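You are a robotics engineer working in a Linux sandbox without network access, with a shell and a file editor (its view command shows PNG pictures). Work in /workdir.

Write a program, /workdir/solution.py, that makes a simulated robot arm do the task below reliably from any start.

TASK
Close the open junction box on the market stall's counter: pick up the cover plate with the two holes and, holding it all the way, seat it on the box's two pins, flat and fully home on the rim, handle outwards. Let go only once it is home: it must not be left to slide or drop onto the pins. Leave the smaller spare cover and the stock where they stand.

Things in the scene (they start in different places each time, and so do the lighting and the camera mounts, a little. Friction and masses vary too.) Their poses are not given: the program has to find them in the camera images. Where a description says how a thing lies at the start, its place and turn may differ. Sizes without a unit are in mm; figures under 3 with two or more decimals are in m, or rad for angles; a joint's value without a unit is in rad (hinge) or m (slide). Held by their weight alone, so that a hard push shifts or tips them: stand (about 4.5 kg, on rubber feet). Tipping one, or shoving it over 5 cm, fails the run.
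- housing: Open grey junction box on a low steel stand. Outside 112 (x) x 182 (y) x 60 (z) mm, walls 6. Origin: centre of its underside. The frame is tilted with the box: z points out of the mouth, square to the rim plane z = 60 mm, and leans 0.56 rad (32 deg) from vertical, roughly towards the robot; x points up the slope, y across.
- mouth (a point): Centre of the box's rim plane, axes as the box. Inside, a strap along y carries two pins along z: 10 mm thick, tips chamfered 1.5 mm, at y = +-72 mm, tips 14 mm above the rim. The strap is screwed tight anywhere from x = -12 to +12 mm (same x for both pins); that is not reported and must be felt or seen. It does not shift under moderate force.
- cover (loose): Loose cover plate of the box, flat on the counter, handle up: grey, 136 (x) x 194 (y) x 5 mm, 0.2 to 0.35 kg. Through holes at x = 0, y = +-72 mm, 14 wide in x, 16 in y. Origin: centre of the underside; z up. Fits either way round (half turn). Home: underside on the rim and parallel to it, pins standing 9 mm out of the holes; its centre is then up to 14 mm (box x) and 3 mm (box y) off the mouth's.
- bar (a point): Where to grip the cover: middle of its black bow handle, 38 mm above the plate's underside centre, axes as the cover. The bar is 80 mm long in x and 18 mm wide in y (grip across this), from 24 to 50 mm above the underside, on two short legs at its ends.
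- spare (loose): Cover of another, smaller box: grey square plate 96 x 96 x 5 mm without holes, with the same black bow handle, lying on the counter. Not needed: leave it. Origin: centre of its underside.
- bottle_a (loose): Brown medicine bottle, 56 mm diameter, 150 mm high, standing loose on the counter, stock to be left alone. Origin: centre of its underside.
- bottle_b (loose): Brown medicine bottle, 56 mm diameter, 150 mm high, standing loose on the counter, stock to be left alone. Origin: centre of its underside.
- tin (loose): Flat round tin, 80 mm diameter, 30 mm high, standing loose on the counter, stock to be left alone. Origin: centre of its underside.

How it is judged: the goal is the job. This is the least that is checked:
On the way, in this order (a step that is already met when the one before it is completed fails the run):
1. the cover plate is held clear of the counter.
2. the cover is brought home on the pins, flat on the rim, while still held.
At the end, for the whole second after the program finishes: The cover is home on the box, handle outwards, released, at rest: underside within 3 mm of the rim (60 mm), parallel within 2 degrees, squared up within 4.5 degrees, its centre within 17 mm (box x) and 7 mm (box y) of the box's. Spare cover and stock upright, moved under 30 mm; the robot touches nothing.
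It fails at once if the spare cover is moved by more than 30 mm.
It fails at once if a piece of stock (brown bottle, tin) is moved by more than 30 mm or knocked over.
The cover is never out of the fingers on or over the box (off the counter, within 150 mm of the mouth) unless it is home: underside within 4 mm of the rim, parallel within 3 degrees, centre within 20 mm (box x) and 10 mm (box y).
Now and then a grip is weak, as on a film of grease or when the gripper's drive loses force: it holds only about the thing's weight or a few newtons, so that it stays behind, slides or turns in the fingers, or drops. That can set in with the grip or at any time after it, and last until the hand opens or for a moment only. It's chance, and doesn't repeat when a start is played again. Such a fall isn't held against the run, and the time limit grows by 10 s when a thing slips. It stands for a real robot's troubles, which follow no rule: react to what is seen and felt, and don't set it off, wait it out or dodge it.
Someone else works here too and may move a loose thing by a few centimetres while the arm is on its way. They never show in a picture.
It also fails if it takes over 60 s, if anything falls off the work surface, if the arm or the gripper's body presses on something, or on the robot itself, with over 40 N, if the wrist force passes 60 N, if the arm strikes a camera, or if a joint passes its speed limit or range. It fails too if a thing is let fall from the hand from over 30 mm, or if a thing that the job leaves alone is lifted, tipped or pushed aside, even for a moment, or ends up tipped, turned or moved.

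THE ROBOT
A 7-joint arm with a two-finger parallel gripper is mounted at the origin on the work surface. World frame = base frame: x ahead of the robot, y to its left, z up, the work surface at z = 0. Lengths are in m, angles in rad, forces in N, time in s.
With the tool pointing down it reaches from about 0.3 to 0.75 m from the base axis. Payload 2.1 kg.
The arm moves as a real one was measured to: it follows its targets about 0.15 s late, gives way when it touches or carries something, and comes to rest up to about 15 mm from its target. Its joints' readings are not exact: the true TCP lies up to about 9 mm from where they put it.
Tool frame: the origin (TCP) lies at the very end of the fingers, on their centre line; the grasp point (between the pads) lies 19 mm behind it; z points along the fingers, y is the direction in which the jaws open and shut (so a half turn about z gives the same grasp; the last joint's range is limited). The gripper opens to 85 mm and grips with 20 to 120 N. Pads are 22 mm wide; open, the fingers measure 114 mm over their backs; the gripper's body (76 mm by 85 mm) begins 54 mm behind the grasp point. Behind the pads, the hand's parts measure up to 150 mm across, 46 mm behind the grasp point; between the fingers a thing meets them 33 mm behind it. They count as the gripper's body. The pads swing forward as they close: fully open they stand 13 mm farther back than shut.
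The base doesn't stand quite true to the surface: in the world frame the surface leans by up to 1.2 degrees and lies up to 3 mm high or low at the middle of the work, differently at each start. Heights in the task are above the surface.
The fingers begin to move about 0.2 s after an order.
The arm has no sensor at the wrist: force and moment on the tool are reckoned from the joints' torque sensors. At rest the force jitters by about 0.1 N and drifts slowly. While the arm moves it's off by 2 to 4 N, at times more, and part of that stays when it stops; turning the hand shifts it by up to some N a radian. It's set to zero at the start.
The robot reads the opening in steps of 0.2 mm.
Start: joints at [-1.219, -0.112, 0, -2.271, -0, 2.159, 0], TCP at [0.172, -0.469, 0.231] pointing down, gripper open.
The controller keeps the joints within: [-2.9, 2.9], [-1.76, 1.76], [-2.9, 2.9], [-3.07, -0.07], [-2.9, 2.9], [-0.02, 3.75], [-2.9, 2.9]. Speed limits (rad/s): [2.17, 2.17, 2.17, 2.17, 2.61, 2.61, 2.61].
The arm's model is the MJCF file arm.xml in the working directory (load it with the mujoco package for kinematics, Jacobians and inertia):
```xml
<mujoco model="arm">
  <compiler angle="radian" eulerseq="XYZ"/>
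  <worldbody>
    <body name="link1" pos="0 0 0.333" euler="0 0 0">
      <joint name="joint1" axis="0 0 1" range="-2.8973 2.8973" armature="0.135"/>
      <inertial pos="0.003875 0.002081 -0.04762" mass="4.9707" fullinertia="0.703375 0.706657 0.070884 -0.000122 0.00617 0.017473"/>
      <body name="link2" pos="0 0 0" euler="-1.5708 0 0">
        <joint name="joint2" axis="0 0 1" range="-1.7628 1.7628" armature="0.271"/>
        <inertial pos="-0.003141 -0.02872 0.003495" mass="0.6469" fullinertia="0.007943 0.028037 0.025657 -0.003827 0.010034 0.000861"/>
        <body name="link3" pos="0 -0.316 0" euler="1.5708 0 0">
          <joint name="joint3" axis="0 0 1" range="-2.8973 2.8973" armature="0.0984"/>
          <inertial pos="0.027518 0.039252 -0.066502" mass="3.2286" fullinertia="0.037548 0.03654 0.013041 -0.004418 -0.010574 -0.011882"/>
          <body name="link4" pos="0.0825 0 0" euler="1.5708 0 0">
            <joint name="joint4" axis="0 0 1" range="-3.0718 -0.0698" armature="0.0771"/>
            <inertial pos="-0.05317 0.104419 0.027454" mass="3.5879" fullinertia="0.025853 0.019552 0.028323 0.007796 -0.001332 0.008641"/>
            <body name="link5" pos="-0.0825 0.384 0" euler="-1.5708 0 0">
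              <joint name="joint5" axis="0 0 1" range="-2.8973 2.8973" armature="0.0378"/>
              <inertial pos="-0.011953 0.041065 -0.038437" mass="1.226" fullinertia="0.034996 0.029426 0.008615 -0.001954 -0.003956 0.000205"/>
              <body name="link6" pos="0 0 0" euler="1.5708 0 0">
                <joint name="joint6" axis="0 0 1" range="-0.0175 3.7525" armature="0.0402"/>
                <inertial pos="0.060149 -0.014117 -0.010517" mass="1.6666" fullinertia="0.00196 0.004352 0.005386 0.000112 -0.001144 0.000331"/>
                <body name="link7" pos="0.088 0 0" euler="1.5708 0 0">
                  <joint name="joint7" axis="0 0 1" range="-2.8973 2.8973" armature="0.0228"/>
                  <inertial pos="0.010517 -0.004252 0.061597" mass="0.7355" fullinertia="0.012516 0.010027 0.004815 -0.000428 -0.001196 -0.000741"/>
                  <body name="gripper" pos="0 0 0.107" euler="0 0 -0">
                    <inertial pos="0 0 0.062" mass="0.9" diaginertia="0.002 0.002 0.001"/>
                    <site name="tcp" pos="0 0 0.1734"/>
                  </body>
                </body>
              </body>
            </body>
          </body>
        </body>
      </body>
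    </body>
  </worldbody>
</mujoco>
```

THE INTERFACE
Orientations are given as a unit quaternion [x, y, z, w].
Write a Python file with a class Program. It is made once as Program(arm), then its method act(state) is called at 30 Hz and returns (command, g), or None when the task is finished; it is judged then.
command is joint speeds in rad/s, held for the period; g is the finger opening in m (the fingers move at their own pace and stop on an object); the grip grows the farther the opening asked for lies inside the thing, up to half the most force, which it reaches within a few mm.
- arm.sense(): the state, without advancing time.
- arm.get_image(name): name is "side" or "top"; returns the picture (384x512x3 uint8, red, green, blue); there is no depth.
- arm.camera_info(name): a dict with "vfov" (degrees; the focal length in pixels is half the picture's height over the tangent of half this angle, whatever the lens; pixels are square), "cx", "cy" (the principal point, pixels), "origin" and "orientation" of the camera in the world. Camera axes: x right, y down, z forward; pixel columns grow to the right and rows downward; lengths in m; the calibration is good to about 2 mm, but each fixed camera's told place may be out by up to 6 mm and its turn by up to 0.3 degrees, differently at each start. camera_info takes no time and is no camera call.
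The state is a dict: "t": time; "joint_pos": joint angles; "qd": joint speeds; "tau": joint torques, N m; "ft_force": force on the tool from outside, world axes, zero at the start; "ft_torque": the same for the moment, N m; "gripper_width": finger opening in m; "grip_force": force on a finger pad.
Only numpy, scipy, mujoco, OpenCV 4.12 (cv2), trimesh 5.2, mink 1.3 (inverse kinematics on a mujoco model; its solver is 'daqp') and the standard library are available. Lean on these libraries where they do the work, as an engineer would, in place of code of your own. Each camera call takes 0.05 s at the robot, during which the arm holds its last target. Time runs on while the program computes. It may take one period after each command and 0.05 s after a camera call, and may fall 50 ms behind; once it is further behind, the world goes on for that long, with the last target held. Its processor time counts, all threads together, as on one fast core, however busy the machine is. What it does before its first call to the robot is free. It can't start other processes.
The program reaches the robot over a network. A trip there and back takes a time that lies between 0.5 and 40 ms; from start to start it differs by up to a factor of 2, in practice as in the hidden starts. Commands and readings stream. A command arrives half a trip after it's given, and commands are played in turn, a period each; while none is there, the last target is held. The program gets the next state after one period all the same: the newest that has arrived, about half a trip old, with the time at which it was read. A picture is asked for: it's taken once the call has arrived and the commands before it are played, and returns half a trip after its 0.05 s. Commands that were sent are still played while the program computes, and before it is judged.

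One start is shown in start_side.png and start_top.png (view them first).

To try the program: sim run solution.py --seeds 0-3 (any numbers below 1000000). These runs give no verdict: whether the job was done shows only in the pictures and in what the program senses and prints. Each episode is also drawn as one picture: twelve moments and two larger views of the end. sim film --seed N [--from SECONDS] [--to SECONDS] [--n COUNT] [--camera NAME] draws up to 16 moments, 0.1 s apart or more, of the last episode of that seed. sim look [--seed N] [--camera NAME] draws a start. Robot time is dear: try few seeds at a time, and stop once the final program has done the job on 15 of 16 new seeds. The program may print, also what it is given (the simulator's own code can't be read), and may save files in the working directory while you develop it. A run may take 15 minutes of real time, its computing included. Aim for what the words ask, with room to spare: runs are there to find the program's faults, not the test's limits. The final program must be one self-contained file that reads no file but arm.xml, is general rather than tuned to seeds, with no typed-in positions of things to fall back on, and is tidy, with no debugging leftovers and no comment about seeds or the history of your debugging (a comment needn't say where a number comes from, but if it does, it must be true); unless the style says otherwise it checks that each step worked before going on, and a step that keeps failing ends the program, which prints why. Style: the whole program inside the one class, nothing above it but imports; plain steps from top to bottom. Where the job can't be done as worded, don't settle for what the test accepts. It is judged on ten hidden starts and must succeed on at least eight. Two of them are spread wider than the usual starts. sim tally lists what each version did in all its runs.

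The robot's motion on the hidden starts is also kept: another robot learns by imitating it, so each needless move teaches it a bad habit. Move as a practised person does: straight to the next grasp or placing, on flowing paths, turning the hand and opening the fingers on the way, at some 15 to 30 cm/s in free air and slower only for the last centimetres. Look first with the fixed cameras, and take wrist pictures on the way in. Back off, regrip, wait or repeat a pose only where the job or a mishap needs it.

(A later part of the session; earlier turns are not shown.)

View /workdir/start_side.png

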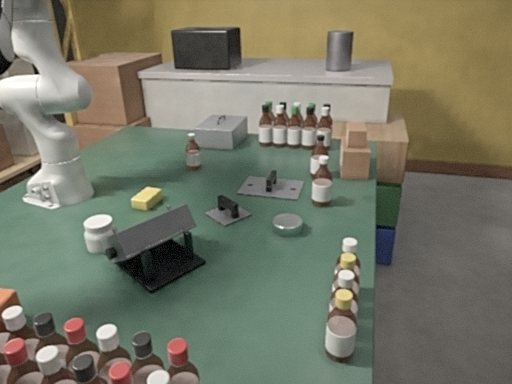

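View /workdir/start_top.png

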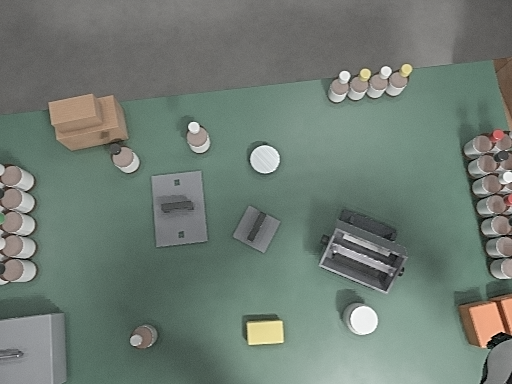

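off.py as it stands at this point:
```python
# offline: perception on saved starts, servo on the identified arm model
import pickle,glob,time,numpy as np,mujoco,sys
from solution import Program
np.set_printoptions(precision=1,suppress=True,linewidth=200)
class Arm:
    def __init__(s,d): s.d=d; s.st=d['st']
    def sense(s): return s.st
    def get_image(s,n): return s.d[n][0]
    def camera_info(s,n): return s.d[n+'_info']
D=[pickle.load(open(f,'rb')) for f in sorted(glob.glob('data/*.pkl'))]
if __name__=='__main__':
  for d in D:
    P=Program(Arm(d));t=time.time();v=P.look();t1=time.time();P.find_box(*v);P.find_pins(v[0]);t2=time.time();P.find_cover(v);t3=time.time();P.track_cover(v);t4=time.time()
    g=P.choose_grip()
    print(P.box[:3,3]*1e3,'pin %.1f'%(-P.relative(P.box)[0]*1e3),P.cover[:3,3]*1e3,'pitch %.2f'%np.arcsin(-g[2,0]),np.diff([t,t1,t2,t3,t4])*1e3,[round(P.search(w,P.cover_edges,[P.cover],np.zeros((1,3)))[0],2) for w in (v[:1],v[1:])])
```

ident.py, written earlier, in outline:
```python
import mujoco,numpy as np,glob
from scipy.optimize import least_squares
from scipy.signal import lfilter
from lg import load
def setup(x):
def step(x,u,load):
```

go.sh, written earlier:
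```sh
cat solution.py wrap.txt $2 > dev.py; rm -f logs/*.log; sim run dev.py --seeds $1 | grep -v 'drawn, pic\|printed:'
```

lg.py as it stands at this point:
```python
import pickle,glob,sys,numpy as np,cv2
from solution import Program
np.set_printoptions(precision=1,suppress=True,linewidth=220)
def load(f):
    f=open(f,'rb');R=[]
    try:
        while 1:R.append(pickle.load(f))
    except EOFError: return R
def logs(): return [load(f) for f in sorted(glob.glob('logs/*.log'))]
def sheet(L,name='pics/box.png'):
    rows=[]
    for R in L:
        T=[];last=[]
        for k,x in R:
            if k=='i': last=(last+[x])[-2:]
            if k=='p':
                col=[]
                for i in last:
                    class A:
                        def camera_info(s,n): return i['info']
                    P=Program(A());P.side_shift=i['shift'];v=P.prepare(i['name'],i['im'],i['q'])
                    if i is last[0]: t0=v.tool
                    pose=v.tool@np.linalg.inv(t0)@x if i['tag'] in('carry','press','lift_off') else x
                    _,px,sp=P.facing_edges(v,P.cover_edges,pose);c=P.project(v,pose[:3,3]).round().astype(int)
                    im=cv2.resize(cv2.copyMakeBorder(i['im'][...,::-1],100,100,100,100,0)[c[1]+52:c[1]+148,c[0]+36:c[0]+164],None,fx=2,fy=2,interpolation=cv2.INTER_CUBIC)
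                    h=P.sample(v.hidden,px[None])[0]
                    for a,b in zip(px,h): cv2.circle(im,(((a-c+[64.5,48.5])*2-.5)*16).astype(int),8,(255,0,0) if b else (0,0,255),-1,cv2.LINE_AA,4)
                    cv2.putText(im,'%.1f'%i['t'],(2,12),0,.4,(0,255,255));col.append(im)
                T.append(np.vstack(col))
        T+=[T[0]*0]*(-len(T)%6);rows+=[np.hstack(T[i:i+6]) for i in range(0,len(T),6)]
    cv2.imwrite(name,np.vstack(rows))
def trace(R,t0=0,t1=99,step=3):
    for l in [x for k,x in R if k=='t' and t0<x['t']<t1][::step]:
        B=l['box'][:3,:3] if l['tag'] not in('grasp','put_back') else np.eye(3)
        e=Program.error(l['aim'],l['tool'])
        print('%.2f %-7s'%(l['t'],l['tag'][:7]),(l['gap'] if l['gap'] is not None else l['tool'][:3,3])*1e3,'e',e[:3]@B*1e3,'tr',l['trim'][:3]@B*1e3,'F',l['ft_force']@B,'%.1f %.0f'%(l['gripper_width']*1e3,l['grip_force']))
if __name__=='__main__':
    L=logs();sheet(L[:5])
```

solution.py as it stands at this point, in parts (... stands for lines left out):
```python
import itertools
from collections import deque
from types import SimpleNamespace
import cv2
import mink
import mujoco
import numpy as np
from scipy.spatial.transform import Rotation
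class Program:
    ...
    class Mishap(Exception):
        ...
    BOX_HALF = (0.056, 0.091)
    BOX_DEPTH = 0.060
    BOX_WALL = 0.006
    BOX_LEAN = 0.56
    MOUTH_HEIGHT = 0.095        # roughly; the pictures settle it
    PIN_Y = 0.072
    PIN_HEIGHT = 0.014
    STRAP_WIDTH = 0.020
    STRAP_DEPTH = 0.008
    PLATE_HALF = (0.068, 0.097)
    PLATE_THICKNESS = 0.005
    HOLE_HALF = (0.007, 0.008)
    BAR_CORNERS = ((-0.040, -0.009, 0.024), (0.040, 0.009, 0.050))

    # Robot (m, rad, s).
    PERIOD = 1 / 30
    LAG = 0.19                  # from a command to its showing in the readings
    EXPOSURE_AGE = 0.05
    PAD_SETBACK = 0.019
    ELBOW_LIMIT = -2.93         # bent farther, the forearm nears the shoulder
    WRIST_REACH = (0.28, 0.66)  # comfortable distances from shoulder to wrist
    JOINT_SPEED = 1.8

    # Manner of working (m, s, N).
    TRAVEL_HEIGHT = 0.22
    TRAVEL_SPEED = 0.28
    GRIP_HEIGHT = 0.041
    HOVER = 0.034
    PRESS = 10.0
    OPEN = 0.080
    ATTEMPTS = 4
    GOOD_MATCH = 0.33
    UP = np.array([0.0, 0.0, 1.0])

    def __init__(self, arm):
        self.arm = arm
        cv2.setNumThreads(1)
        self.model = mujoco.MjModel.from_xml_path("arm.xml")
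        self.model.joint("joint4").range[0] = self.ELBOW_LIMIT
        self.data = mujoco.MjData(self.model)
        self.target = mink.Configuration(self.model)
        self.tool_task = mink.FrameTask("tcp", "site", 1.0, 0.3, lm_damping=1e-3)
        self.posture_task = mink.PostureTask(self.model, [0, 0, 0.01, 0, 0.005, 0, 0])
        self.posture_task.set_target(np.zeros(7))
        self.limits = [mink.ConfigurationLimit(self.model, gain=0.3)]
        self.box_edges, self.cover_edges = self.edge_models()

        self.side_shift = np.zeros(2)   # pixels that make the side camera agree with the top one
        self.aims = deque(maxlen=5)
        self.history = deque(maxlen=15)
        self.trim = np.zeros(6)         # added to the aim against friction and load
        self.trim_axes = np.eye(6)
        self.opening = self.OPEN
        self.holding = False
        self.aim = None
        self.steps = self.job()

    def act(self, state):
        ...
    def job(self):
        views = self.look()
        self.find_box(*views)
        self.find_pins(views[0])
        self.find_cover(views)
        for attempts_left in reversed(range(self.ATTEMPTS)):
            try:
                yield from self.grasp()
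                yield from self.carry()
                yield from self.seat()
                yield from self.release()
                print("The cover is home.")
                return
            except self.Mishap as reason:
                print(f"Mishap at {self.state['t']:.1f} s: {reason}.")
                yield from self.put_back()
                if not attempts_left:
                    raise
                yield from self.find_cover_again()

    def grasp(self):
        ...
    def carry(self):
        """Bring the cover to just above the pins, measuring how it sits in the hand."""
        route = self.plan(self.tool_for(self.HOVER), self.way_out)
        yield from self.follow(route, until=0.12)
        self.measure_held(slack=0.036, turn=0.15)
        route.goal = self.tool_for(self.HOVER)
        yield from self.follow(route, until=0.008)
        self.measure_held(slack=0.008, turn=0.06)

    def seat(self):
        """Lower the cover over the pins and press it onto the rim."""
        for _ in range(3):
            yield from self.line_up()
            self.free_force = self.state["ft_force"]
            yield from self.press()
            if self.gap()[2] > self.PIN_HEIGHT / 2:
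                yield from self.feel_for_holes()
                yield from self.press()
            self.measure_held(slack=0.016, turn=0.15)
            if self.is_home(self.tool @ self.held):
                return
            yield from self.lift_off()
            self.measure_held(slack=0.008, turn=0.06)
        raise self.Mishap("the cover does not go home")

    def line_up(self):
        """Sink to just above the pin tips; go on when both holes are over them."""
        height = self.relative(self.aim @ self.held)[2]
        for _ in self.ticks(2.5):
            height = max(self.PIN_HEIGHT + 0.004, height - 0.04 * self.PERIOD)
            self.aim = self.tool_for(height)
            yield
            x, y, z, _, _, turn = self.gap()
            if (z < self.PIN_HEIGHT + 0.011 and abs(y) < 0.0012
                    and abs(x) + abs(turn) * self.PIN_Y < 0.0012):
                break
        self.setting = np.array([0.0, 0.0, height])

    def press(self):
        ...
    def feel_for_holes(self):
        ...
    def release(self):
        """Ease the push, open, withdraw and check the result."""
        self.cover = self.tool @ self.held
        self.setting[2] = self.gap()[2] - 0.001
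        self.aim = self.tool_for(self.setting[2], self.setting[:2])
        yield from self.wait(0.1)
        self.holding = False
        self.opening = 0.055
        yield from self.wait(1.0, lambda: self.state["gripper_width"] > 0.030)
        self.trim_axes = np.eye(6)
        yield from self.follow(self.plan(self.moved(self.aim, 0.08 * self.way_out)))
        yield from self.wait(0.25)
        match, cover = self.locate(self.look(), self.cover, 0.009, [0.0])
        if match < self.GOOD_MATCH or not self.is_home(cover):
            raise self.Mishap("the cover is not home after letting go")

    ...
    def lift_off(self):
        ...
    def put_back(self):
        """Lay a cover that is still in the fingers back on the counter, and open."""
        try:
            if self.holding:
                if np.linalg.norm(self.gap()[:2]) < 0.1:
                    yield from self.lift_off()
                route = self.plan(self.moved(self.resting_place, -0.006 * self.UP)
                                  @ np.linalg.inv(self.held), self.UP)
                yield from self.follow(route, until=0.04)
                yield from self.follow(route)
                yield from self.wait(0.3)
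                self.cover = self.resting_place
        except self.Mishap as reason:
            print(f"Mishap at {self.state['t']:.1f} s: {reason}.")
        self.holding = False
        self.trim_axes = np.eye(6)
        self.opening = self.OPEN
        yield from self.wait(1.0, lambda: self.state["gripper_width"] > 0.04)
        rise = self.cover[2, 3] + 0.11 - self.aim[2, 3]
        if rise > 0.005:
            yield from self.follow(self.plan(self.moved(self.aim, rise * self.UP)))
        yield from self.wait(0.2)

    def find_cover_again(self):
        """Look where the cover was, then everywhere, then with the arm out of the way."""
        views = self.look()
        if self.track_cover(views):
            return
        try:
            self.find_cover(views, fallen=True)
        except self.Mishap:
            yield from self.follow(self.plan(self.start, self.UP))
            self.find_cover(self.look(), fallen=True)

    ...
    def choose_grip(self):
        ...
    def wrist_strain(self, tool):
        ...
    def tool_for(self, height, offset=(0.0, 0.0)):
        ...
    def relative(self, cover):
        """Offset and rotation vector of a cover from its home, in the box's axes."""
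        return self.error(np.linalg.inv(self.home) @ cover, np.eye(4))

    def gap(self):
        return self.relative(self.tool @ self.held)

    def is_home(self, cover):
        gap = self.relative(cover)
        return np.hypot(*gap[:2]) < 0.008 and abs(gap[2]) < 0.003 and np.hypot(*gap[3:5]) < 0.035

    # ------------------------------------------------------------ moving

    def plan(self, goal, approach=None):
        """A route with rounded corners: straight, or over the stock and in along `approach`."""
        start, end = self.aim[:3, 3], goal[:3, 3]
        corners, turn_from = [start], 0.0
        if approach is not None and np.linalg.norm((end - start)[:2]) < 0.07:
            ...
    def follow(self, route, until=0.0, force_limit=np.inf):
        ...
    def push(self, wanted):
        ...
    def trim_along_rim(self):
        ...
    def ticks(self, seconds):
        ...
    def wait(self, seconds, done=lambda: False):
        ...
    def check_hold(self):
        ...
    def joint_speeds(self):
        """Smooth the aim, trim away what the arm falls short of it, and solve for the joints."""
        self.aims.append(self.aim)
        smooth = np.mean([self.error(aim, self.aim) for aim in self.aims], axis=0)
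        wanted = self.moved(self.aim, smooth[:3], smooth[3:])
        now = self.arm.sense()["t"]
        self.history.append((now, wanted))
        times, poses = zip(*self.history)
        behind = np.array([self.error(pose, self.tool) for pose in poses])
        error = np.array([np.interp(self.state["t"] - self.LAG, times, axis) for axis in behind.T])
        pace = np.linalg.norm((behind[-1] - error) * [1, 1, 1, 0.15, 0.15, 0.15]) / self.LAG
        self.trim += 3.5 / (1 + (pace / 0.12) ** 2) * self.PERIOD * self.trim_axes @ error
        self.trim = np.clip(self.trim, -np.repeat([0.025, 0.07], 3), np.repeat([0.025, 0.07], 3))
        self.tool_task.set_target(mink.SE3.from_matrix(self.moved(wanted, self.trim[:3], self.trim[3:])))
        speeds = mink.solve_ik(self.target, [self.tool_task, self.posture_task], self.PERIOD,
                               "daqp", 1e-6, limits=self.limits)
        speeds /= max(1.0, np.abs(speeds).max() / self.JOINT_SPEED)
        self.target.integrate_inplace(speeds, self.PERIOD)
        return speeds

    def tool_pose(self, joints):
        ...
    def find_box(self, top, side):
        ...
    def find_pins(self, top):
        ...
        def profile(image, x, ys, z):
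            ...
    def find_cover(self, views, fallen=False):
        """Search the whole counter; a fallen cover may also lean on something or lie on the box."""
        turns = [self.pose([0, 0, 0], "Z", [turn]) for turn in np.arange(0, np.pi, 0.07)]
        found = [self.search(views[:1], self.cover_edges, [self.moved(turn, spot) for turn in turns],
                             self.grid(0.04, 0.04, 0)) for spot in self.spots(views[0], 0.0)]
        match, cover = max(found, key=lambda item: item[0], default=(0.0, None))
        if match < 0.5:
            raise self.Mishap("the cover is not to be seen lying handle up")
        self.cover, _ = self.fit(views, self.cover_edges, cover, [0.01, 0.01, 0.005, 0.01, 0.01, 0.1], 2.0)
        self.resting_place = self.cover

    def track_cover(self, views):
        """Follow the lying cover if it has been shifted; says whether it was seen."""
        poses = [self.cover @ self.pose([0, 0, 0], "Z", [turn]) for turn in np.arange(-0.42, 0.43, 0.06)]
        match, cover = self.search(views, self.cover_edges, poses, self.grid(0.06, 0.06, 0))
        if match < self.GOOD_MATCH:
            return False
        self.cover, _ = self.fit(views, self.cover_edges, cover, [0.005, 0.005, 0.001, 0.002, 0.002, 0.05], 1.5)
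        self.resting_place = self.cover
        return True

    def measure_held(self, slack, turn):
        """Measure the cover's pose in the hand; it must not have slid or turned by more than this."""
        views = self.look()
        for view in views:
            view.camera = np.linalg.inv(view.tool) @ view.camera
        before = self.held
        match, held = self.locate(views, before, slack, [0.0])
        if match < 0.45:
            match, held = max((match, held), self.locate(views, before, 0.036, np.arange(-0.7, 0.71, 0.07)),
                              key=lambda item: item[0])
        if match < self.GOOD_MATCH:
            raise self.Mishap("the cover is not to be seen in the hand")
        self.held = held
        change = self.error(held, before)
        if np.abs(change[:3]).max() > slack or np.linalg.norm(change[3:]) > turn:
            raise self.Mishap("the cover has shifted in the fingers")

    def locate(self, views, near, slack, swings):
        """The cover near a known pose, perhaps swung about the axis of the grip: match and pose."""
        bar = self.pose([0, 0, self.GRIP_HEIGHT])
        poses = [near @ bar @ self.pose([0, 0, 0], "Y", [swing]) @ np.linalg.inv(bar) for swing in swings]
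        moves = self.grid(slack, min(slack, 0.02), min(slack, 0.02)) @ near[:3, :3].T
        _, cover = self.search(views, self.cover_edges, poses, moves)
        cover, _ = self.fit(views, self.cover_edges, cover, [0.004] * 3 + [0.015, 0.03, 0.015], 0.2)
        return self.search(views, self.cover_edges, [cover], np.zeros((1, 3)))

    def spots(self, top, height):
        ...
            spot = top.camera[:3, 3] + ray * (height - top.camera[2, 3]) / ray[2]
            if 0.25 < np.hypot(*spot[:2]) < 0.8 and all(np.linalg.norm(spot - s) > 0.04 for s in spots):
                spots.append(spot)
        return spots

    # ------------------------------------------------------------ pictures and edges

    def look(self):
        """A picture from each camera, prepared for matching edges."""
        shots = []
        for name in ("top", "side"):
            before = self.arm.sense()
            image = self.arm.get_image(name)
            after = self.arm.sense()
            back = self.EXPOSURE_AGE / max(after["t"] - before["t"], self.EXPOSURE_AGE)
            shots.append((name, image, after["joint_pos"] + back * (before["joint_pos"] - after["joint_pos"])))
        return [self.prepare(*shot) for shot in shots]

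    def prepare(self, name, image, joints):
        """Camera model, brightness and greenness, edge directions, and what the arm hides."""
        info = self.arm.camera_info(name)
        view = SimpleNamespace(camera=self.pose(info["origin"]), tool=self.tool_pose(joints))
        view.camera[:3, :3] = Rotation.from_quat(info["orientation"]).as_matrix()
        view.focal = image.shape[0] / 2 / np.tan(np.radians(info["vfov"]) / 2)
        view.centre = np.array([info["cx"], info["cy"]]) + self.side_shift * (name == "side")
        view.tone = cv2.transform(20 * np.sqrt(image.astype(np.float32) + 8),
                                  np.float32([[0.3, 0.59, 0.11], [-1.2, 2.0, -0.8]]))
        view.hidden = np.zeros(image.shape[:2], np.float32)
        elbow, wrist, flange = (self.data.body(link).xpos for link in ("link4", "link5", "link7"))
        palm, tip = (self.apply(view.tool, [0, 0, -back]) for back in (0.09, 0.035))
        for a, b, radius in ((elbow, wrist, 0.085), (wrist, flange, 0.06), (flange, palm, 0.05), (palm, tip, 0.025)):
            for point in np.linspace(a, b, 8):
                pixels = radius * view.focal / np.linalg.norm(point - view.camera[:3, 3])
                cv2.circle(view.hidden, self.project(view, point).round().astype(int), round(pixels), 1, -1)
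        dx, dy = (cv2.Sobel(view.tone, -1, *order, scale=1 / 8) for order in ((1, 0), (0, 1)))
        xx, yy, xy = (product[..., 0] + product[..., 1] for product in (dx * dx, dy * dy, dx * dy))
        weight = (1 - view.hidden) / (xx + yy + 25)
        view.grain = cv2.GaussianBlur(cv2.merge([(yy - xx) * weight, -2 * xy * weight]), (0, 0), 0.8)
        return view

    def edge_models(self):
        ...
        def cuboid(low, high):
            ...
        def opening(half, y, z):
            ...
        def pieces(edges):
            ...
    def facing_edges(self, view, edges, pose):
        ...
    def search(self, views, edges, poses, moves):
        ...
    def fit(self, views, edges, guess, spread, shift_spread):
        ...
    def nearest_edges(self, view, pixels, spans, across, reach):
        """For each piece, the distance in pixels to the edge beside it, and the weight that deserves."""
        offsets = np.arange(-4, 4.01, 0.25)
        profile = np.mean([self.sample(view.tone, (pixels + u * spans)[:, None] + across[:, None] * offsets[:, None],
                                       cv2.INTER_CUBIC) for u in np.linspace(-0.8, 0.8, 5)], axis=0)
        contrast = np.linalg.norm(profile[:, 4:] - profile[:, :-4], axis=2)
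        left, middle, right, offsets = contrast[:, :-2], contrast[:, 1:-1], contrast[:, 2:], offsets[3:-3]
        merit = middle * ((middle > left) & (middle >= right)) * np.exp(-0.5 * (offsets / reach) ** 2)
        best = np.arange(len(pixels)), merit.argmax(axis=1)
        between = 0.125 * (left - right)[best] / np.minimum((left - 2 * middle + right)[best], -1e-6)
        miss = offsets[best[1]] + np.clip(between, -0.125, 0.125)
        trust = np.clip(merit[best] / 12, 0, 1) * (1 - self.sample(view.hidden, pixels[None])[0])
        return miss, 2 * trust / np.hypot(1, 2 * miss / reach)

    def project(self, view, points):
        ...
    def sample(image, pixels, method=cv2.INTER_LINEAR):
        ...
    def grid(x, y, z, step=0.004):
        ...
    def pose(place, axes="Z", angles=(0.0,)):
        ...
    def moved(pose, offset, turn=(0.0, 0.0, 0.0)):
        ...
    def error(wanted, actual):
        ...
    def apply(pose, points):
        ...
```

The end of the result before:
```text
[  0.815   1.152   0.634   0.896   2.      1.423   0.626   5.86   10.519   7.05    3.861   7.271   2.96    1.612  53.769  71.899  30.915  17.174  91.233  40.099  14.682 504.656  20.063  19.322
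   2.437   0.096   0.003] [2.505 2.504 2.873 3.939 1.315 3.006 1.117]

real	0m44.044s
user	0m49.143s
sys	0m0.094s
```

```bash
cd /workdir; python - <<'E'
s=open('solution.py').read()
def rep(a,b):
    global s
    assert s.count(a)==1,a
    s=s.replace(a,b)
a=s.index('        now = self.arm.sense()["t"]');b=s.index('        speeds = mink.solve_ik')
s=s[:a]+'''        if self.sent:
            times, poses = zip(*self.sent)
            behind = np.array([self.error(pose, self.tool) for pose in poses])
            due = self.state["t"] - self.LAG * np.linspace(0.5, 1.5, 5)
            shortfall = np.array([np.interp(due, times, axis).mean() for axis in behind.T])
            pace = np.linalg.norm((behind[-1] - shortfall) * [1, 1, 1, 0.15, 0.15, 0.15]) / self.LAG
            rate = self.TRIM_RATE / (1 + (pace / self.PACE) ** 2)
            self.trim += rate * self.PERIOD * self.trim_axes @ (shortfall - self.trim)
            self.trim = np.clip(self.trim, -self.TRIM_LIMIT, self.TRIM_LIMIT)
        wanted = self.moved(wanted, self.trim[:3], self.trim[3:])
        self.sent.append((self.arm.sense()["t"], wanted))
        self.tool_task.set_target(mink.SE3.from_matrix(wanted))
'''+s[b:]
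rep('self.history = deque(maxlen=15)','self.sent = deque(maxlen=15)')
rep('    JOINT_SPEED = 1.8\n','    JOINT_SPEED = 1.8\n    TRIM_RATE = 6.0\n    PACE = 0.12\n    TRIM_LIMIT = np.repeat([0.025, 0.07], 3)\n')
rep('''        yield from self.follow(route, until=0.008)
        self.measure_held(slack=0.008, turn=0.06)
''','''        yield from self.follow(route)
''')
rep('''            yield from self.lift_off()
            self.measure_held(slack=0.008, turn=0.06)
''','''            yield from self.lift_off()
''')
rep('''        """Sink to just above the pin tips; go on when both holes are over them."""
''','''        """Sink to just above the pin tips, with a last look; go on when both holes are over them."""
        looked = False
''')
rep('''            if (z < self.PIN_HEIGHT + 0.011 and abs(y)''','''            if not looked:
                looked = z < self.HOVER + 0.004
                if looked:
                    self.measure_held(slack=0.012, turn=0.06)
            elif (z < self.PIN_HEIGHT + 0.011 and abs(y)''')
rep('''                    and abs(x) + abs(turn)''','''                  and abs(x) + abs(turn)''')
rep('''            self.measure_held(slack=0.016, turn=0.15)
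            if self.is_home(self.tool @ self.held):
                return
''','''            if self.gap()[2] < self.PIN_HEIGHT / 2 and self.is_seen_home():
                return
''')
rep('''        self.setting[2] = self.gap()[2] - 0.001
        self.aim = self.tool_for(self.setting[2], self.setting[:2])
''','''        self.aim = self.tool_for(self.gap()[2] - 0.001, self.setting[:2])
''')
rep('''        match, cover = self.locate(self.look(), self.cover, 0.009, [0.0])
        if match < self.GOOD_MATCH or not self.is_home(cover):
''','''        if not self.is_seen_home():
''')
a=s.index('    def is_home');b=s.index('    # ------------------------------------------------------------ moving')
s=s[:a]+s[b:]
rep('''    def locate(self''','''    def is_seen_home(self):
        """Whether the pictures fit a cover flat on the rim better than one that stands off it or aslant."""
        views = self.look(fresh_only=True)
        matches = []
        for height, roll, pitch in ((0, 0, 0), (0.014, 0, 0), (0.009, 0.1, 0), (0.009, -0.1, 0),
                                    (0.007, 0, 0.12), (0.007, 0, -0.12)):
            poses = [self.home @ self.pose([0, 0, height], "XYZ", [roll, pitch, turn]) for turn in (-0.02, 0, 0.02)]
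            moves = self.grid(0.006, 0.004, 0.002, 0.002) @ self.home[:3, :3].T
            matches.append(self.search(views, self.cover_edges, poses, moves)[0])
        self.matches = matches
        return matches[0] == max(matches) and matches[0] > self.GOOD_MATCH

    def locate(self''')
rep('''        views = self.look()
        for view in views:''','''        views = self.look(fresh_only=True)
        for view in views:''')
rep('''    def look(self):
        """A picture from each camera, prepared for matching edges."""''','''    def look(self, fresh_only=False):
        """A picture from each camera; `fresh_only` discounts the edges that were there at the start."""''')
rep('self.prepare(*shot)','self.prepare(*shot, fresh_only)')
rep('def prepare(self, name, image, joints):','def prepare(self, name, image, joints, fresh_only):')
rep('''        weight = (1 - view.hidden) / (xx + yy + 25)
''','''        first_dx, first_dy = self.first_slopes.setdefault(name, (dx, dy))
        view.worth = 1 - view.hidden
        if fresh_only:
            change = (dx - first_dx) ** 2 + (dy - first_dy) ** 2
            view.worth *= np.minimum(1, (change[..., 0] + change[..., 1]) / (xx + yy + 1))
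        weight = view.worth / (xx + yy + 25)
''')
rep('''        self.aims = deque''','''        self.first_slopes = {}
        self.aims = deque''')
rep('''        profile = np.mean([self.sample(view.tone, (pixels + u * spans)[:, None] + across[:, None] * offsets[:, None],
                                       cv2.INTER_CUBIC) for u in np.linspace(-0.8, 0.8, 5)], axis=0)
''','''        scans = [(pixels + u * spans)[:, None] + across[:, None] * offsets[:, None] for u in np.linspace(-0.8, 0.8, 5)]
        profile = np.mean([self.sample(view.tone, scan, cv2.INTER_CUBIC) for scan in scans], axis=0)
        worth = np.mean([self.sample(view.worth, scan) for scan in scans], axis=0)[:, 3:-3]
''')
rep('merit = middle * ((middle','merit = worth * middle * ((middle')
rep(' * (1 - self.sample(view.hidden, pixels[None])[0])',' * worth[best]')
# counter shift
rep('''        self.cover, _ = self.fit(views, self.cover_edges, cover, [0.01, 0.01, 0.005, 0.01, 0.01, 0.1], 2.0)
''','''        self.cover, self.counter_shift = self.fit(views, self.cover_edges, cover, [0.01, 0.01, 0.005, 0.01, 0.01, 0.1], 2.0)
''')
rep('''        poses = [self.cover @ self.pose''','''        views[1].centre += self.counter_shift
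        poses = [self.cover @ self.pose''')
rep('[0.005, 0.005, 0.001, 0.002, 0.002, 0.05], 1.5)','[0.005, 0.005, 0.001, 0.002, 0.002, 0.05], 0.3)')
rep('''        views = self.look()
        if self.track_cover(views):
            return
        try:
            self.find_cover(views, fallen=True)''','''        if self.track_cover(self.look()):
            return
        try:
            self.find_cover(self.look(), fallen=True)''')
rep('min(slack, 0.02), min(slack, 0.02)','min(slack, 0.024), min(slack, 0.02)')
open('solution.py','w').write(s)
w=open('wrap.txt').read()
w=w.replace('def prepare(s,name,image,joints)','def prepare(s,name,image,joints,fo)').replace('prepare(name,image,joints)','prepare(name,image,joints,fo)')
w+='''    def is_seen_home(s):
        r=super().is_seen_home(); print('  home?',r,np.array(s.matches)*100); pickle.dump(('p',s.home),s.f); return r
'''
open('wrap.txt','w').write(w)
l=open('lg.py').read().replace("i['q'])","i['q'],False)").replace("('carry','press','lift_off')","('carry','line_up')");open('lg.py','w').write(l)
E
cat > rp.py <<'E'
from lg import *
for f in sorted(glob.glob(sys.argv[1]+'/*.log')):
    R=load(f);I=[x for k,x in R if k=='i'];info={i['name']:i['info'] for i in I}
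    class A:
        def camera_info(s,n): return info[n]
    P=Program(A());pairs=list(zip(I[::2],I[1::2]))
    mk=lambda p,fo:[P.prepare(i['name'],i['im'],i['q'],fo) for i in p]
    v=mk(pairs[0],False);P.find_box(*v);P.find_pins(v[0]);P.find_cover(v);g=P.choose_grip();print(f,P.box[:3,3]*1e3);P.held=np.linalg.inv(g)
    for p in pairs[1:]:
        P.look=lambda fresh_only=False:mk(p,fresh_only);tag=p[0]['tag']
        if tag=='grasp': c=P.cover;r=P.track_cover(P.look());print(' track',r,P.error(P.cover,c)*1e3);P.held=np.linalg.inv(g)
        if tag in('carry','lift_off','line_up','press'):
            h=P.held
            try:P.measure_held(.036 if tag=='carry' else .012,.15)
            except P.Mishap as e: print(e)
            P.tool=P.tool_pose(p[0]['q']);print(' ',tag,P.error(np.linalg.inv(h)@P.held,np.eye(4))*1e3,P.gap()*1e3)
            if tag=='press':P.held=h
        if tag in('press','release','line_up'): print('  home',tag,P.is_seen_home(),np.array(P.matches)*100)
E
python rp.py keep
cat > sur.py <<'E'
from off import *
import ident as I
from multiprocessing import Pool
x0=np.load('ident.npy')
def run(k,fr=1,delay=.1,par={},show=False):
    d=D[k];x=x0.copy();x[:7]*=fr;I.setup(x);mujoco.mj_resetData(I.m,I.d);S=I.d;rng=np.random.default_rng(k)
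    a=Arm(d);p=Program(a);p.__dict__.update(par);S.qpos[:]=d['st']['joint_pos'];n=round(delay*120);U=[S.qpos.copy()]*n;marks=[]
    p.__dict__.update(SC[k])
    def hold(t):
        for _ in range(round(t*120)): U.append(U[-1]);I.step(x,U[-n],p.holding)
        a.st=dict(a.st,t=S.time)
    p.look=lambda:hold(.15);p.track_cover=lambda v:True
    def mh(slack,turn):
        hold(.16);k=1 if slack>.03 else .15;p.held=p.moved(p.held,rng.normal(0,.008*k,3),rng.normal(0,.007,3))
    p.measure_held=mh
    def job():
        yield from p.grasp();marks.append(np.linalg.norm(p.error(p.aim,p.tool)[:3])*1e3)
        yield from p.carry();t=S.time
        yield from p.line_up()
        p.free_force=p.state['ft_force']
        for _ in p.press():
            g=abs(p.gap())
            if g[2]<.013: marks.extend([S.time-t,(g[0]+.072*g[5])*1e3,g[1]*1e3,np.hypot(*g[3:5])*1e3]);return
            yield
    p.steps=job();w=.08;G=[.08]*6
    while 1:
        w=max(.0174,w+np.clip(G[-6]-w,-.005,.005))
        a.st=dict(t=S.time,joint_pos=S.qpos.copy(),ft_force=np.zeros(3),gripper_width=w,grip_force=60*(w<.018))
        r=p.act(a.st)
        if r is None:break
        G.append(r[1])
        if show and p.holding:print('%.2f'%S.time,p.gap()*1e3,p.trim*1e3)
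        for k in range(4): U.append(U[-1]+r[0]/120);I.step(x,U[-n],p.holding)
    return marks
SC=[]
for d in D:
    p=Program(Arm(d));v=p.look();p.find_box(*v);p.find_pins(v[0]);p.find_cover(v);SC.append({k:getattr(p,k) for k in('box','home','cover','way_out')})
def ev(par):
    r=np.array([run(k,fr,dl,par) for k in range(12) for fr,dl in((1,.1),(1.4,.125))]);return par,r.mean(0).round(2).tolist(),r.max(0).round(2).tolist()
if __name__=='__main__':
    for r in Pool(4).imap(ev,[dict(TRIM_RATE=a,LAG=b,PACE=c) for a in(3,6,10) for b in(.19,.23) for c in(.06,.12,.3)]):print(*r)
E
OMP_NUM_THREADS=1 python sur.py
```

```text
keep/1799225453.032_7298.log [ 595.1 -186.    89.7]
 track True [-0.7 -0.4 -0.2  0.7  0.4 -1.2]
 track True [ 1.3  0.6 -0.2  0.7  0.4 -2.6]
  carry [-17.2  12.    5.3   2.8  10.6   7.5] [ -8.9 120.7 128.7  14.1  67.8  93.3]
  carry [ -2.3  -1.8  -0.9  -5.7   5.4 -16.7] [ -5.4  -4.6  64.7  -6.1   6.2 -38.6]
the cover is not to be seen in the hand
  press [-0.  0. -0. -0. -0. -0.] [-0.6 -0.   1.6 -0.2 -6.   1.8]
  home press False [32.3 17.4 27.7 20.  24.3 21. ]
  home release True [36.1 21.1 29.9 22.3 28.2 25.6]
keep/1799225453.068_7301.log [ 381.5 -212.7   88.1]
 track True [-12.2  22.1  -0.9   0.5   0.5   1.2]
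 track True [ 0.8 -1.6 -0.1  0.6  0.2 -8.5]
  carry [-11.4   1.6  -0.   24.    8.2   2. ] [ 11.9 118.9 113.5  19.7  72.8 -75.1]
  carry [ 0.6 -0.6  1.   0.6  2.1 -6.4] [-0.8 -3.7 69.   5.5 -9.2 -1.6]
  press [ -4.   -2.3  -1.3  -9.4 -17.1   3.1] [ -4.3  -2.2  -1.   -8.6 -14.3   2.5]
  home press True [38.9 13.9 23.2 20.3 30.1 22.9]
  lift_off [-2.7 -0.9  0.3 -3.9 -7.8 -1.7] [  3.9  -0.9  32.7  -7.5 -27.6 -12.2]
  carry [ 0.9  1.7 -0.4  3.5  8.5  3.1] [ 14.  117.3 112.   22.2  75.6 -76.3]
  carry [ 0.3 -1.2  0.8  0.3  4.4 -3.5] [-0.9 -3.8 67.2  7.4 -4.5 -0.5]
  press [ -6.6  -3.   -6.4 -25.5 -10.8  11.5] [ -7.   -2.4  -6.2 -22.3  -8.1   6.5]
  home press True [38.  13.6 23.1 20.5 29.5 22.9]
  lift_off [-2.6 -0.5  0.1 -5.4 -9.6 -2.2] [  4.2   0.2  32.4  -5.6 -30.4 -16.8]
  carry [ 7.6  1.8 -0.4  5.   3.7  5.2] [ 21.9 119.7 110.2  22.5  77.3 -77.4]
  carry [-0.4 -1.3  0.9 -0.6  5.7  1.7] [  2.   -3.6  69.3   6.9  -6.  -13.3]
  press [ -4.2  -1.5  -0.8 -12.4 -16.5  -6.6] [ -4.6  -0.9  -0.7  -5.8 -10.7 -18. ]
  home press True [38.5 13.3 24.3 20.9 30.2 24.5]
  lift_off [-2.5 -0.7  0.3 -4.5 -8.5 -4.2] [  5.1   0.3  32.5   0.3 -26.8 -20.1]
  carry [  1.2   0.9  -2.4 -10.2 -23.7  13.7] [ 22.8 119.6 107.5   6.6  52.4 -66. ]
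  carry [ 0.2 -0.6  2.  10.4 16.5 -2.8] [ 0.1 -3.7 71.6 13.6  1.2 -2. ]
  press [ -6.8  -2.4  -4.5 -41.9  -9.5   6.2] [ -7.   -3.   -4.2 -46.9 -13.7   7.8]
  home press True [39.2 13.5 22.2 21.5 29.8 24.6]
  lift_off [ -3.9   0.1   0.1  -5.1 -10.8  -4.3] [  2.2  -0.4  30.  -11.  -27.8 -14.6]
keep/1799225453.072_7303.log [ 535.7 -202.7   96.7]
 track True [ 0.2 -0.2 -0.2  0.   0.4  0.2]
 track True [ 0.1  0.3 -0.   0.1  0.4 -6.1]
  carry [-3.3 -1.1  9.9  9.  -8.9 -7. ] [-42.2  97.2 152.6   5.8  60.5 -47.2]
  carry [-1.3  0.7  0.2 -2.8 -7.  -7.3] [ -1.4  -6.4  68.6   6.1 -14.9  -6.3]
  press [ -2.7   0.   -4.1 -15.1   8.    7.3] [ -2.8  -0.7  -2.4 -32.8   1.9  11.6]
  home press True [45.6 23.4 31.  35.3 33.7 30.2]
  home release True [50.2 21.4 33.  34.2 37.3 31. ]
keep/1799225453.128_7299.log [ 409.8 -389.8   91.8]
 track True [-0.2 -0.6  0.2  0.7 -0.1  0.8]
 track True [17.  -8.5  0.1  0.5 -0.  -3.1]
  carry [-6.2  7.7 -0.2  4.5 -3.8 -9.3] [-28.3 111.2 143.   23.   15.2  56.1]
  carry [-0.4 -0.8  1.  11.  14.3 -5. ] [  0.7  -3.8  68.4  11.1  16.1 -41.7]
  press [ -0.    0.2   0.4 -20.1 -31.3   9.9] [  0.3   1.9   2.8   3.3 -25.7   5.9]
  home press True [42.1 20.5 30.9 23.3 29.9 31.4]
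  home release True [42.1 18.5 28.5 22.8 27.5 30.3]
{'TRIM_RATE': 3, 'LAG': 0.19, 'PACE': 0.06} [4.32, 1.41, 0.44, 0.27, 4.16] [5.84, 1.89, 0.93, 0.85, 8.51]
{'TRIM_RATE': 3, 'LAG': 0.19, 'PACE': 0.12} [4.8, 1.28, 0.61, 0.28, 4.0] [7.74, 2.02, 1.71, 0.88, 15.29]
{'TRIM_RATE': 3, 'LAG': 0.19, 'PACE': 0.3} [4.66, 1.23, 0.57, 0.39, 3.43] [7.19, 1.53, 1.09, 1.2, 11.68]
{'TRIM_RATE': 3, 'LAG': 0.23, 'PACE': 0.06} [4.42, 1.55, 0.82, 0.39, 3.97] [5.61, 1.86, 1.55, 0.83, 11.94]
{'TRIM_RATE': 3, 'LAG': 0.23, 'PACE': 0.12} [4.18, 1.47, 0.56, 0.39, 3.59] [6.32, 1.79, 1.33, 0.84, 12.9]
{'TRIM_RATE': 3, 'LAG': 0.23, 'PACE': 0.3} [3.96, 1.5, 0.81, 0.42, 3.97] [6.02, 3.02, 2.58, 0.9, 19.2]
{'TRIM_RATE': 6, 'LAG': 0.19, 'PACE': 0.06} [3.99, 1.2, 0.71, 0.29, 3.25] [6.11, 1.49, 1.43, 0.95, 11.59]
{'TRIM_RATE': 6, 'LAG': 0.19, 'PACE': 0.12} [2.76, 1.26, 0.72, 0.32, 2.31] [4.94, 1.59, 1.27, 1.34, 5.98]
{'TRIM_RATE': 6, 'LAG': 0.19, 'PACE': 0.3} [3.65, 1.4, 1.13, 0.55, 3.18] [4.59, 2.06, 2.86, 2.21, 9.49]
{'TRIM_RATE': 6, 'LAG': 0.23, 'PACE': 0.06} [2.38, 1.29, 0.84, 0.28, 4.16] [4.81, 1.59, 1.56, 0.79, 19.97]
{'TRIM_RATE': 6, 'LAG': 0.23, 'PACE': 0.12} [2.03, 1.25, 0.95, 0.33, 3.34] [5.07, 1.46, 1.43, 1.06, 12.06]
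{'TRIM_RATE': 6, 'LAG': 0.23, 'PACE': 0.3} [2.41, 1.3, 0.92, 0.39, 2.9] [3.44, 2.09, 1.47, 1.46, 7.45]
{'TRIM_RATE': 10, 'LAG': 0.19, 'PACE': 0.06} [2.5, 1.21, 0.93, 0.3, 2.57] [4.93, 1.76, 1.64, 1.12, 6.34]
{'TRIM_RATE': 10, 'LAG': 0.19, 'PACE': 0.12} [1.71, 1.48, 1.45, 0.44, 3.48] [3.13, 2.22, 3.56, 2.07, 7.69]
{'TRIM_RATE': 10, 'LAG': 0.19, 'PACE': 0.3} [3.64, 1.83, 1.68, 0.32, 4.25] [6.45, 3.39, 4.44, 1.29, 10.56]
{'TRIM_RATE': 10, 'LAG': 0.23, 'PACE': 0.06} [1.62, 1.33, 1.21, 0.35, 3.12] [3.76, 2.99, 3.63, 1.69, 14.74]
{'TRIM_RATE': 10, 'LAG': 0.23, 'PACE': 0.12} [1.11, 1.33, 1.03, 0.3, 2.17] [2.54, 2.06, 2.24, 0.86, 5.83]
{'TRIM_RATE': 10, 'LAG': 0.23, 'PACE': 0.3} [3.25, 1.49, 1.36, 0.45, 2.84] [6.17, 2.76, 5.46, 1.71, 7.26]
```

```bash
cd /workdir; python - <<'E'
s=open('solution.py').read()
def rep(a,b):
    global s
    assert s.count(a)==1,a
    s=s.replace(a,b)
rep('TRIM_RATE = 6.0','TRIM_RATE = 5.0');rep('PACE = 0.12','PACE = 0.10');rep('LAG = 0.19 ','LAG = 0.20 ')
rep('z < self.HOVER + 0.004','z < self.HOVER + 0.012')
rep('matches[0] == max(matches) and matches[0] > self.GOOD_MATCH','matches[0] > max(0.2, max(matches) - 0.02)')
rep('GOOD_MATCH = 0.33','GOOD_MATCH = 0.3')
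rep('if match < 0.45:\n            match, held','if match < 0.4:\n            match, held')
open('solution.py','w').write(s)
E
sh go.sh 3,5-15
```

```text
seed 3: ran (13.97 s, 0.52 s of it while the program computed)
  peaks (forces smoothed over 0.04 s; joint_speed as a share of its limit): {'wrist_N': 17.04, 'joint_speed': 0.42}; upsets: ['cover was moved 25 mm at 3.3 s']
    box [ 381.5 -212.7   88.1] pin 8.0
    cover [527.5 346.5  -3.8] pitch 0.42
      3.36 track True 0.58 [-12.2  22.1  -0.8   0.5   0.5  -2.8]
      4.17 track True 0.58 [ 1.1 -2.  -0.1  0.6  0.1 -2.8]
    0.00-5.77 grasp 
      8.37 locate 0.51 1 [-3.9  1.9  1.1 27.4 11.1  3. ] 
    5.77-9.27 carry [-3.8 -0.1 51.5  5.2 -4.2 10.3]
      9.33 locate 0.48 1 [ 0.8 -3.3  0.8 -7.4 -7.9 -3.8] 
    9.27-9.93 line_up [ 0.1  1.1 24.9  7.4 -3.  12.2]
    9.93-10.97 press [-0.2  0.3  0.1  6.   0.6 -2.2]
      home? True [39.9 15.7 24.3 24.3 31.8 26.3]
      home? True [42.6 17.9 26.1 27.1 32.7 28.3]
    10.97-12.53 release 
    The cover is home.
seed 5: ran (12.52 s, 0.48 s of it while the program computed)
  peaks (forces smoothed over 0.04 s; joint_speed as a share of its limit): {'wrist_N': 6.78, 'joint_speed': 0.36}
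    box [ 486.2 -354.3   90.8] pin -3.0
    cover [547.   45.1  -2.3] pitch 0.21
      2.40 track True 0.53 [-0.2  0.1 -0.2  0.2  0.1 -3.8]
      3.24 track True 0.52 [ 0.9  0.5 -0.2 -0.4 -0.1 -0.1]
    0.00-4.83 grasp 
      6.70 locate 0.58 1 [-2.3  3.6  3.8  3.6 -7.6 -1.1] 
    4.83-7.59 carry [-2.8  5.1 48.6  9.8  5.5  1.1]
      7.62 locate 0.51 1 [ -1.7  -1.3  -1.3  -5.7 -16.3  -1.8] 
    7.59-8.43 line_up [-0.3  0.9 17.2  4.2 -4.5  3.8]
    8.43-9.53 press [-2.   0.2 -0.6  9.6 10.4  5. ]
      home? True [40.9 26.4 33.1 28.8 36.9 31.7]
      home? True [44.5 24.3 32.6 26.9 38.5 29.6]
    9.53-11.09 release 
    The cover is home.
seed 6: ran (12.98 s, 0.64 s of it while the program computed)
  peaks (forces smoothed over 0.04 s; joint_speed as a share of its limit): {'wrist_N': 18.55, 'joint_speed': 0.44}
    box [ 406.3 -235.5  101.8] pin -5.0
    cover [503.8 122.1   3.5] pitch 0.35
      2.54 track True 0.58 [ 0.   0.1  0.2  0.2  0.3 -1.8]
      3.39 track True 0.57 [ -4.3   2.4  -0.1  -0.1   0.2 -23.1]
    0.00-4.98 grasp 
      6.72 locate 0.57 1 [ 5.1  3.2  2.   0.5  9.2 11.6] 
    4.98-7.62 carry [-4.1 -0.4 52.2  1.3 -5.9  4.1]
      7.69 locate 0.39 1 [  2.9  -3.1   4.  -12.   26.9  -3.8] 
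      7.69 locate 0.40 21 [  2.6  -3.1   4.1 -11.2  37.8  -7.6] 
    7.62-9.03 line_up [-0.1  1.2 16.8  2.5 -4.5  5.2]
    9.03-9.97 press [ 0.8 -1.9  5.7 -1.4 -5.8 -6.2]
      home? True [28.1 26.  24.  19.9 20.6 23.5]
      home? True [39.4 21.1 28.9 23.8 30.2 23.3]
    9.97-11.54 release 
    The cover is home.
seed 7: ran (13.91 s, 0.59 s of it while the program computed)
  peaks (forces smoothed over 0.04 s; joint_speed as a share of its limit): {'wrist_N': 8.02, 'joint_speed': 0.4}
    box [ 622.2 -265.5   93.4] pin -10.7
    cover [450.4 317.2   0.5] pitch 0.21
      3.23 track True 0.59 [-0.1  0.2 -0.1  0.1 -0.1 -3.2]
      4.02 track True 0.61 [-0.1 -0.4 -0.   0.  -0.2  5.3]
    0.00-5.63 grasp 
      8.13 locate 0.54 1 [-1.3  0.5  1.2 -0.4 13.1  0.6] 
    5.63-8.99 carry [-3.2  2.1 46.6 -3.8  9.  -9.3]
      9.03 locate 0.50 1 [-0.5  0.7  0.6  3.1  9.   0.7] 
    8.99-9.85 line_up [-0.5  0.8 16.4  2.2 -0.1 -4. ]
    9.85-10.92 press [ 0.1  0.1 -0.3  2.4 -3.  -0. ]
      home? True [28.3 16.8 23.  18.8 18.8 18.5]
      home? True [31.7 17.7 26.4 19.6 22.9 21.4]
    10.92-12.47 release 
    The cover is home.
seed 8: ran (11.77 s, 0.42 s of it while the program computed)
  peaks (forces smoothed over 0.04 s; joint_speed as a share of its limit): {'wrist_N': 9.74, 'joint_speed': 0.54}; upsets: ['cover was moved 16 mm at 3.0 s']
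    box [ 529.1 -244.7   98.7] pin 6.0
    cover [546.1 -12.7  -0.3] pitch 0.21
      2.18 track True 0.49 [ 0.1 -0.1 -0.2  0.5  0.2  0.8]
      3.02 track True 0.31 [  7.5  14.3  -0.3   0.5   0.5 -13.8]
    0.00-4.60 grasp 
      5.90 locate 0.46 1 [ 1.2  2.  -0.6 -3.3 -5.5 -4.8] 
    4.60-6.79 carry [-5.1  7.  52.1  4.7  6.6  0.1]
      6.86 locate 0.43 1 [ -0.8  -2.9   0.7  -0.3  15.6 -11.1] 
    6.79-7.72 line_up [-0.6  0.7 16.5 -0.1 -0.1  1.8]
    7.72-8.78 press [-0.3 -0.  -0.7  0.6 -2.8 -2. ]
      home? True [34.2 23.9 28.5 25.7 25.2 30.2]
      home? True [42.1 28.5 34.3 31.2 32.  32.8]
    8.78-10.34 release 
    The cover is home.
seed 9: ran (13.15 s, 0.61 s of it while the program computed)
  peaks (forces smoothed over 0.04 s; joint_speed as a share of its limit): {'wrist_N': 7.02, 'joint_speed': 0.58}; upsets: ['cover was moved 22 mm at 3.7 s']
    box [ 488.9 -264.9  101. ] pin 12.0
    cover [652.  140.6  -1. ] pitch 0.21
      2.92 track True 0.46 [-0.1 -0.3 -0.1  0.3  0.4 -0.9]
      3.72 track True 0.45 [-17.9 -11.3   0.3  -0.6   0.6 -11.7]
    0.00-5.34 grasp 
      7.28 locate 0.58 1 [  1.    8.2  -3.9  -8.5 -25.3  -2.3] 
    5.34-8.18 carry [-3.7  6.2 55.  13.4 -1.1  7.5]
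      8.28 locate 0.38 1 [ 0.9 -1.5  0.1  0.9 -0.6 -9.9] 
      8.28 locate 0.38 21 [ 0.9 -1.5  0.1  0.9 -0.6 -9.9] 
    8.18-9.01 line_up [ 0.5  1.2 24.3  4.2 -0.6 -0.1]
    9.01-10.14 press [-0.4 -0.  -0.4 -0.8 -2.2 -3.4]
      home? True [31.8 19.8 22.7 20.1 25.7 21. ]
      home? True [33.  22.5 24.6 23.  28.9 23.5]
    10.14-11.71 release 
    The cover is home.
seed 10: ran (13.76 s, 0.49 s of it while the program computed)
  peaks (forces smoothed over 0.04 s; joint_speed as a share of its limit): {'wrist_N': 6.37, 'joint_speed': 0.39}
    box [ 538.5 -255.8   96.4] pin -5.5
    cover [504.  322.9   2.7] pitch 0.21
      3.22 track True 0.61 [-0.7  0.3  0.   0.1  0.1 -2.2]
      4.02 track True 0.61 [ 1.1 -0.2 -0.  -0.1  0.1 -0.8]
    0.00-5.60 grasp 
      8.00 locate 0.56 1 [-5.3  1.8  4.6 -0.6 10.6 -1. ] 
    5.60-8.90 carry [ -2.6  -0.9  47.   -8.4  -1.6 -20.2]
      8.93 locate 0.55 1 [ -1.1  -0.3  -0.7  -7.6 -14.8  -0.4] 
    8.90-9.59 line_up [ 1.   0.8 23.   1.7 -9.2 -0.5]
    9.59-10.76 press [-1.4  1.3  1.1  2.5 11.1  1.2]
      home? True [42.  32.5 33.4 31.8 35.5 36.6]
      home? True [46.2 28.4 33.9 30.8 33.3 37. ]
    10.76-12.32 release 
    The cover is home.
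seed 11: ran (13.33 s, 0.64 s of it while the program computed)
  peaks (forces smoothed over 0.04 s; joint_speed as a share of its limit): {'wrist_N': 11.61, 'joint_speed': 0.5}
    box [ 364.4 -342.1   96.5] pin -6.2
    cover [575.3 122.7  -2.5] pitch 0.21
      2.68 track True 0.54 [ 0.2  0.1 -0.4  0.   0.2 -2.7]
      3.52 track True 0.57 [-0.1  1.2 -0.2  0.2  0.2  8.4]
    0.00-5.09 grasp 
      7.36 locate 0.34 1 [ -1.3   3.4   3.2   2.9  -2.3 -16.1] 
      7.36 locate 0.34 21 [ -1.3   3.4   3.2   2.9  -2.3 -16.1] 
    5.09-8.45 carry [-3.6  1.5 51.   9.6  0.8  3.9]
      8.52 locate 0.46 1 [ 0.6 -5.2  2.1  4.8 -3.4  7.7] 
    8.45-9.38 line_up [-0.3 -0.7 16.5  2.6  1.2 12.4]
    9.38-10.35 press [  0.3   1.    2.4  -1.9  -2.2 -19.6]
      home? True [30.8 19.1 19.6 20.6 23.7 18.7]
      home? True [32.1 14.8 20.9 17.3 22.2 19.5]
    10.35-11.91 release 
    The cover is home.
seed 12: ran (16.16 s, 0.38 s of it while the program computed)
  peaks (forces smoothed over 0.04 s; joint_speed as a share of its limit): {'wrist_N': 12.16, 'joint_speed': 0.48}
    box [ 593.5 -273.5   97.1] pin 12.0
    cover [613.5 344.4  -6.2] pitch 0.21
      3.40 track True 0.43 [  0.6 -12.7  -0.1  -0.8  -0.3   5.6]
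      4.18 track True 0.51 [ -1.1  12.7  -0.1   0.2  -0.2 -12.6]
    0.00-5.80 grasp 
      8.37 locate 0.43 1 [ -8.8   4.3   3.7  -3.8 -11.7   9.8] 
    5.80-9.26 carry [-4.4  0.1 51.5 -2.1  2.3 -6.9]
      9.32 locate 0.49 1 [ -3.8   0.2  -1.    2.5 -13.6 -20.5] 
    9.26-11.79 line_up [ 0.6 -0.1 17.2  1.9  3.1  6.3]
    11.79-13.16 press [-2.7 -0.5  0.5 -0.9 18.   2.3]
      home? True [38.6 24.9 30.4 27.3 34.9 26.1]
      home? True [44.5 21.7 31.4 23.2 35.9 26.5]
    13.16-14.72 release 
    The cover is home.
seed 13: ran (14.03 s, 0.54 s of it while the program computed)
  peaks (forces smoothed over 0.04 s; joint_speed as a share of its limit): {'wrist_N': 11.79, 'joint_speed': 0.52}; upsets: ['cover was moved 32 mm at 3.8 s']
    box [ 576.3 -128.9   98. ] pin -3.0
    cover [592.2 404.1  -1.9] pitch 0.21
      3.72 track True 0.54 [-0.4 -1.2  0.3  0.1  0.4  3.1]
      4.51 track True 0.59 [-16.7 -25.4  -0.    0.5   0.5  -7.3]
    0.00-6.12 grasp 
      8.32 locate 0.47 1 [ 3.3  5.5  6.   0.  36.1  9.2] 
    6.12-9.21 carry [-5.7 -1.3 54.4 18.2  3.3 37.7]
      9.31 locate 0.54 1 [  2.2   0.1  -0.5  -5.4 -10.9  -7.8] 
    9.21-10.04 line_up [-0.7 -1.2 18.3 -0.4  0.8  6.5]
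    10.04-11.04 press [-0.3  0.5  0.7  0.5  1.2 -5. ]
      home? True [44.8 34.4 39.5 37.9 39.4 41.4]
      home? True [43.8 27.2 35.7 33.9 35.8 36.5]
    11.04-12.60 release 
    The cover is home.
seed 14: ran (13.2 s, 0.63 s of it while the program computed)
  peaks (forces smoothed over 0.04 s; joint_speed as a share of its limit): {'wrist_N': 6.45, 'joint_speed': 0.31}
    box [ 595.1 -236.5   96.2] pin -6.5
    cover [571.3   5.7   0.4] pitch 0.21
      2.33 track True 0.49 [ 0.1 -0.   0.  -0.1 -0.7  0.9]
      3.18 track True 0.36 [ 0.6 -0.3  0.   0.1 -0.3 -0.5]
    0.00-4.79 grasp 
      6.83 locate 0.39 1 [-8.1  9.4 -5.9  3.1 20.9 -1.5] 
      6.83 locate 0.39 21 [-8.1  9.4 -5.9  3.1 20.9 -1.5] 
    4.79-8.07 carry [ -2.    5.   50.4  -3.1   1.9 -27.7]
      8.14 locate 0.42 1 [-4.  -2.3  2.5  7.8 -3.4 -5.7] 
    8.07-9.06 line_up [-0.1 -0.5 14.5  4.9 -2.  14.4]
    9.06-10.16 press [-0.2 -0.1  0.5 -0.4 -1.4 -3.2]
      home? True [33.6 19.4 26.9 23.6 27.8 25. ]
      home? True [32.3 17.7 25.3 22.8 22.9 25.4]
    10.16-11.74 release 
    The cover is home.
seed 15: ran (17.09 s, 0.68 s of it while the program computed)
  peaks (forces smoothed over 0.04 s; joint_speed as a share of its limit): {'wrist_N': 9.35, 'joint_speed': 0.46}
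    box [ 631.5 -216.5   86.9] pin -5.0
    cover [490.5 -82.   -4.5] pitch 0.21
      2.48 track True 0.35 [ 0.9 -0.  -1.7  0.2 -0.7  6.3]
      3.58 track True 0.39 [ 4.2 -2.4 -0.4  0.7 -0.1 18.5]
    0.00-5.25 grasp 
      8.38 locate 0.37 1 [-3.6  7.6 -2.7  9.5  4.3 -3.5] 
      8.38 locate 0.37 21 [-3.6  7.6 -2.7  9.5  4.3 -3.5] 
    5.25-10.18 carry [  2.2  -0.9  51.6  -4.7  -1.  -23.5]
      10.28 locate 0.44 1 [-7.7 -3.3  5.  -7.7 -8.3 -9.7] 
    10.18-12.54 line_up [ 1.  -0.3 18.6  0.  -2.6 -0.9]
    12.54-14.04 press [-1.2  0.5  4.2 -0.3 10.4  3.4]
      home? True [39.6 26.  29.  25.4 28.8 28.7]
      home? True [41.1 22.2 27.  26.9 29.5 27.9]
    14.04-15.62 release 
    The cover is home.
12 run
```

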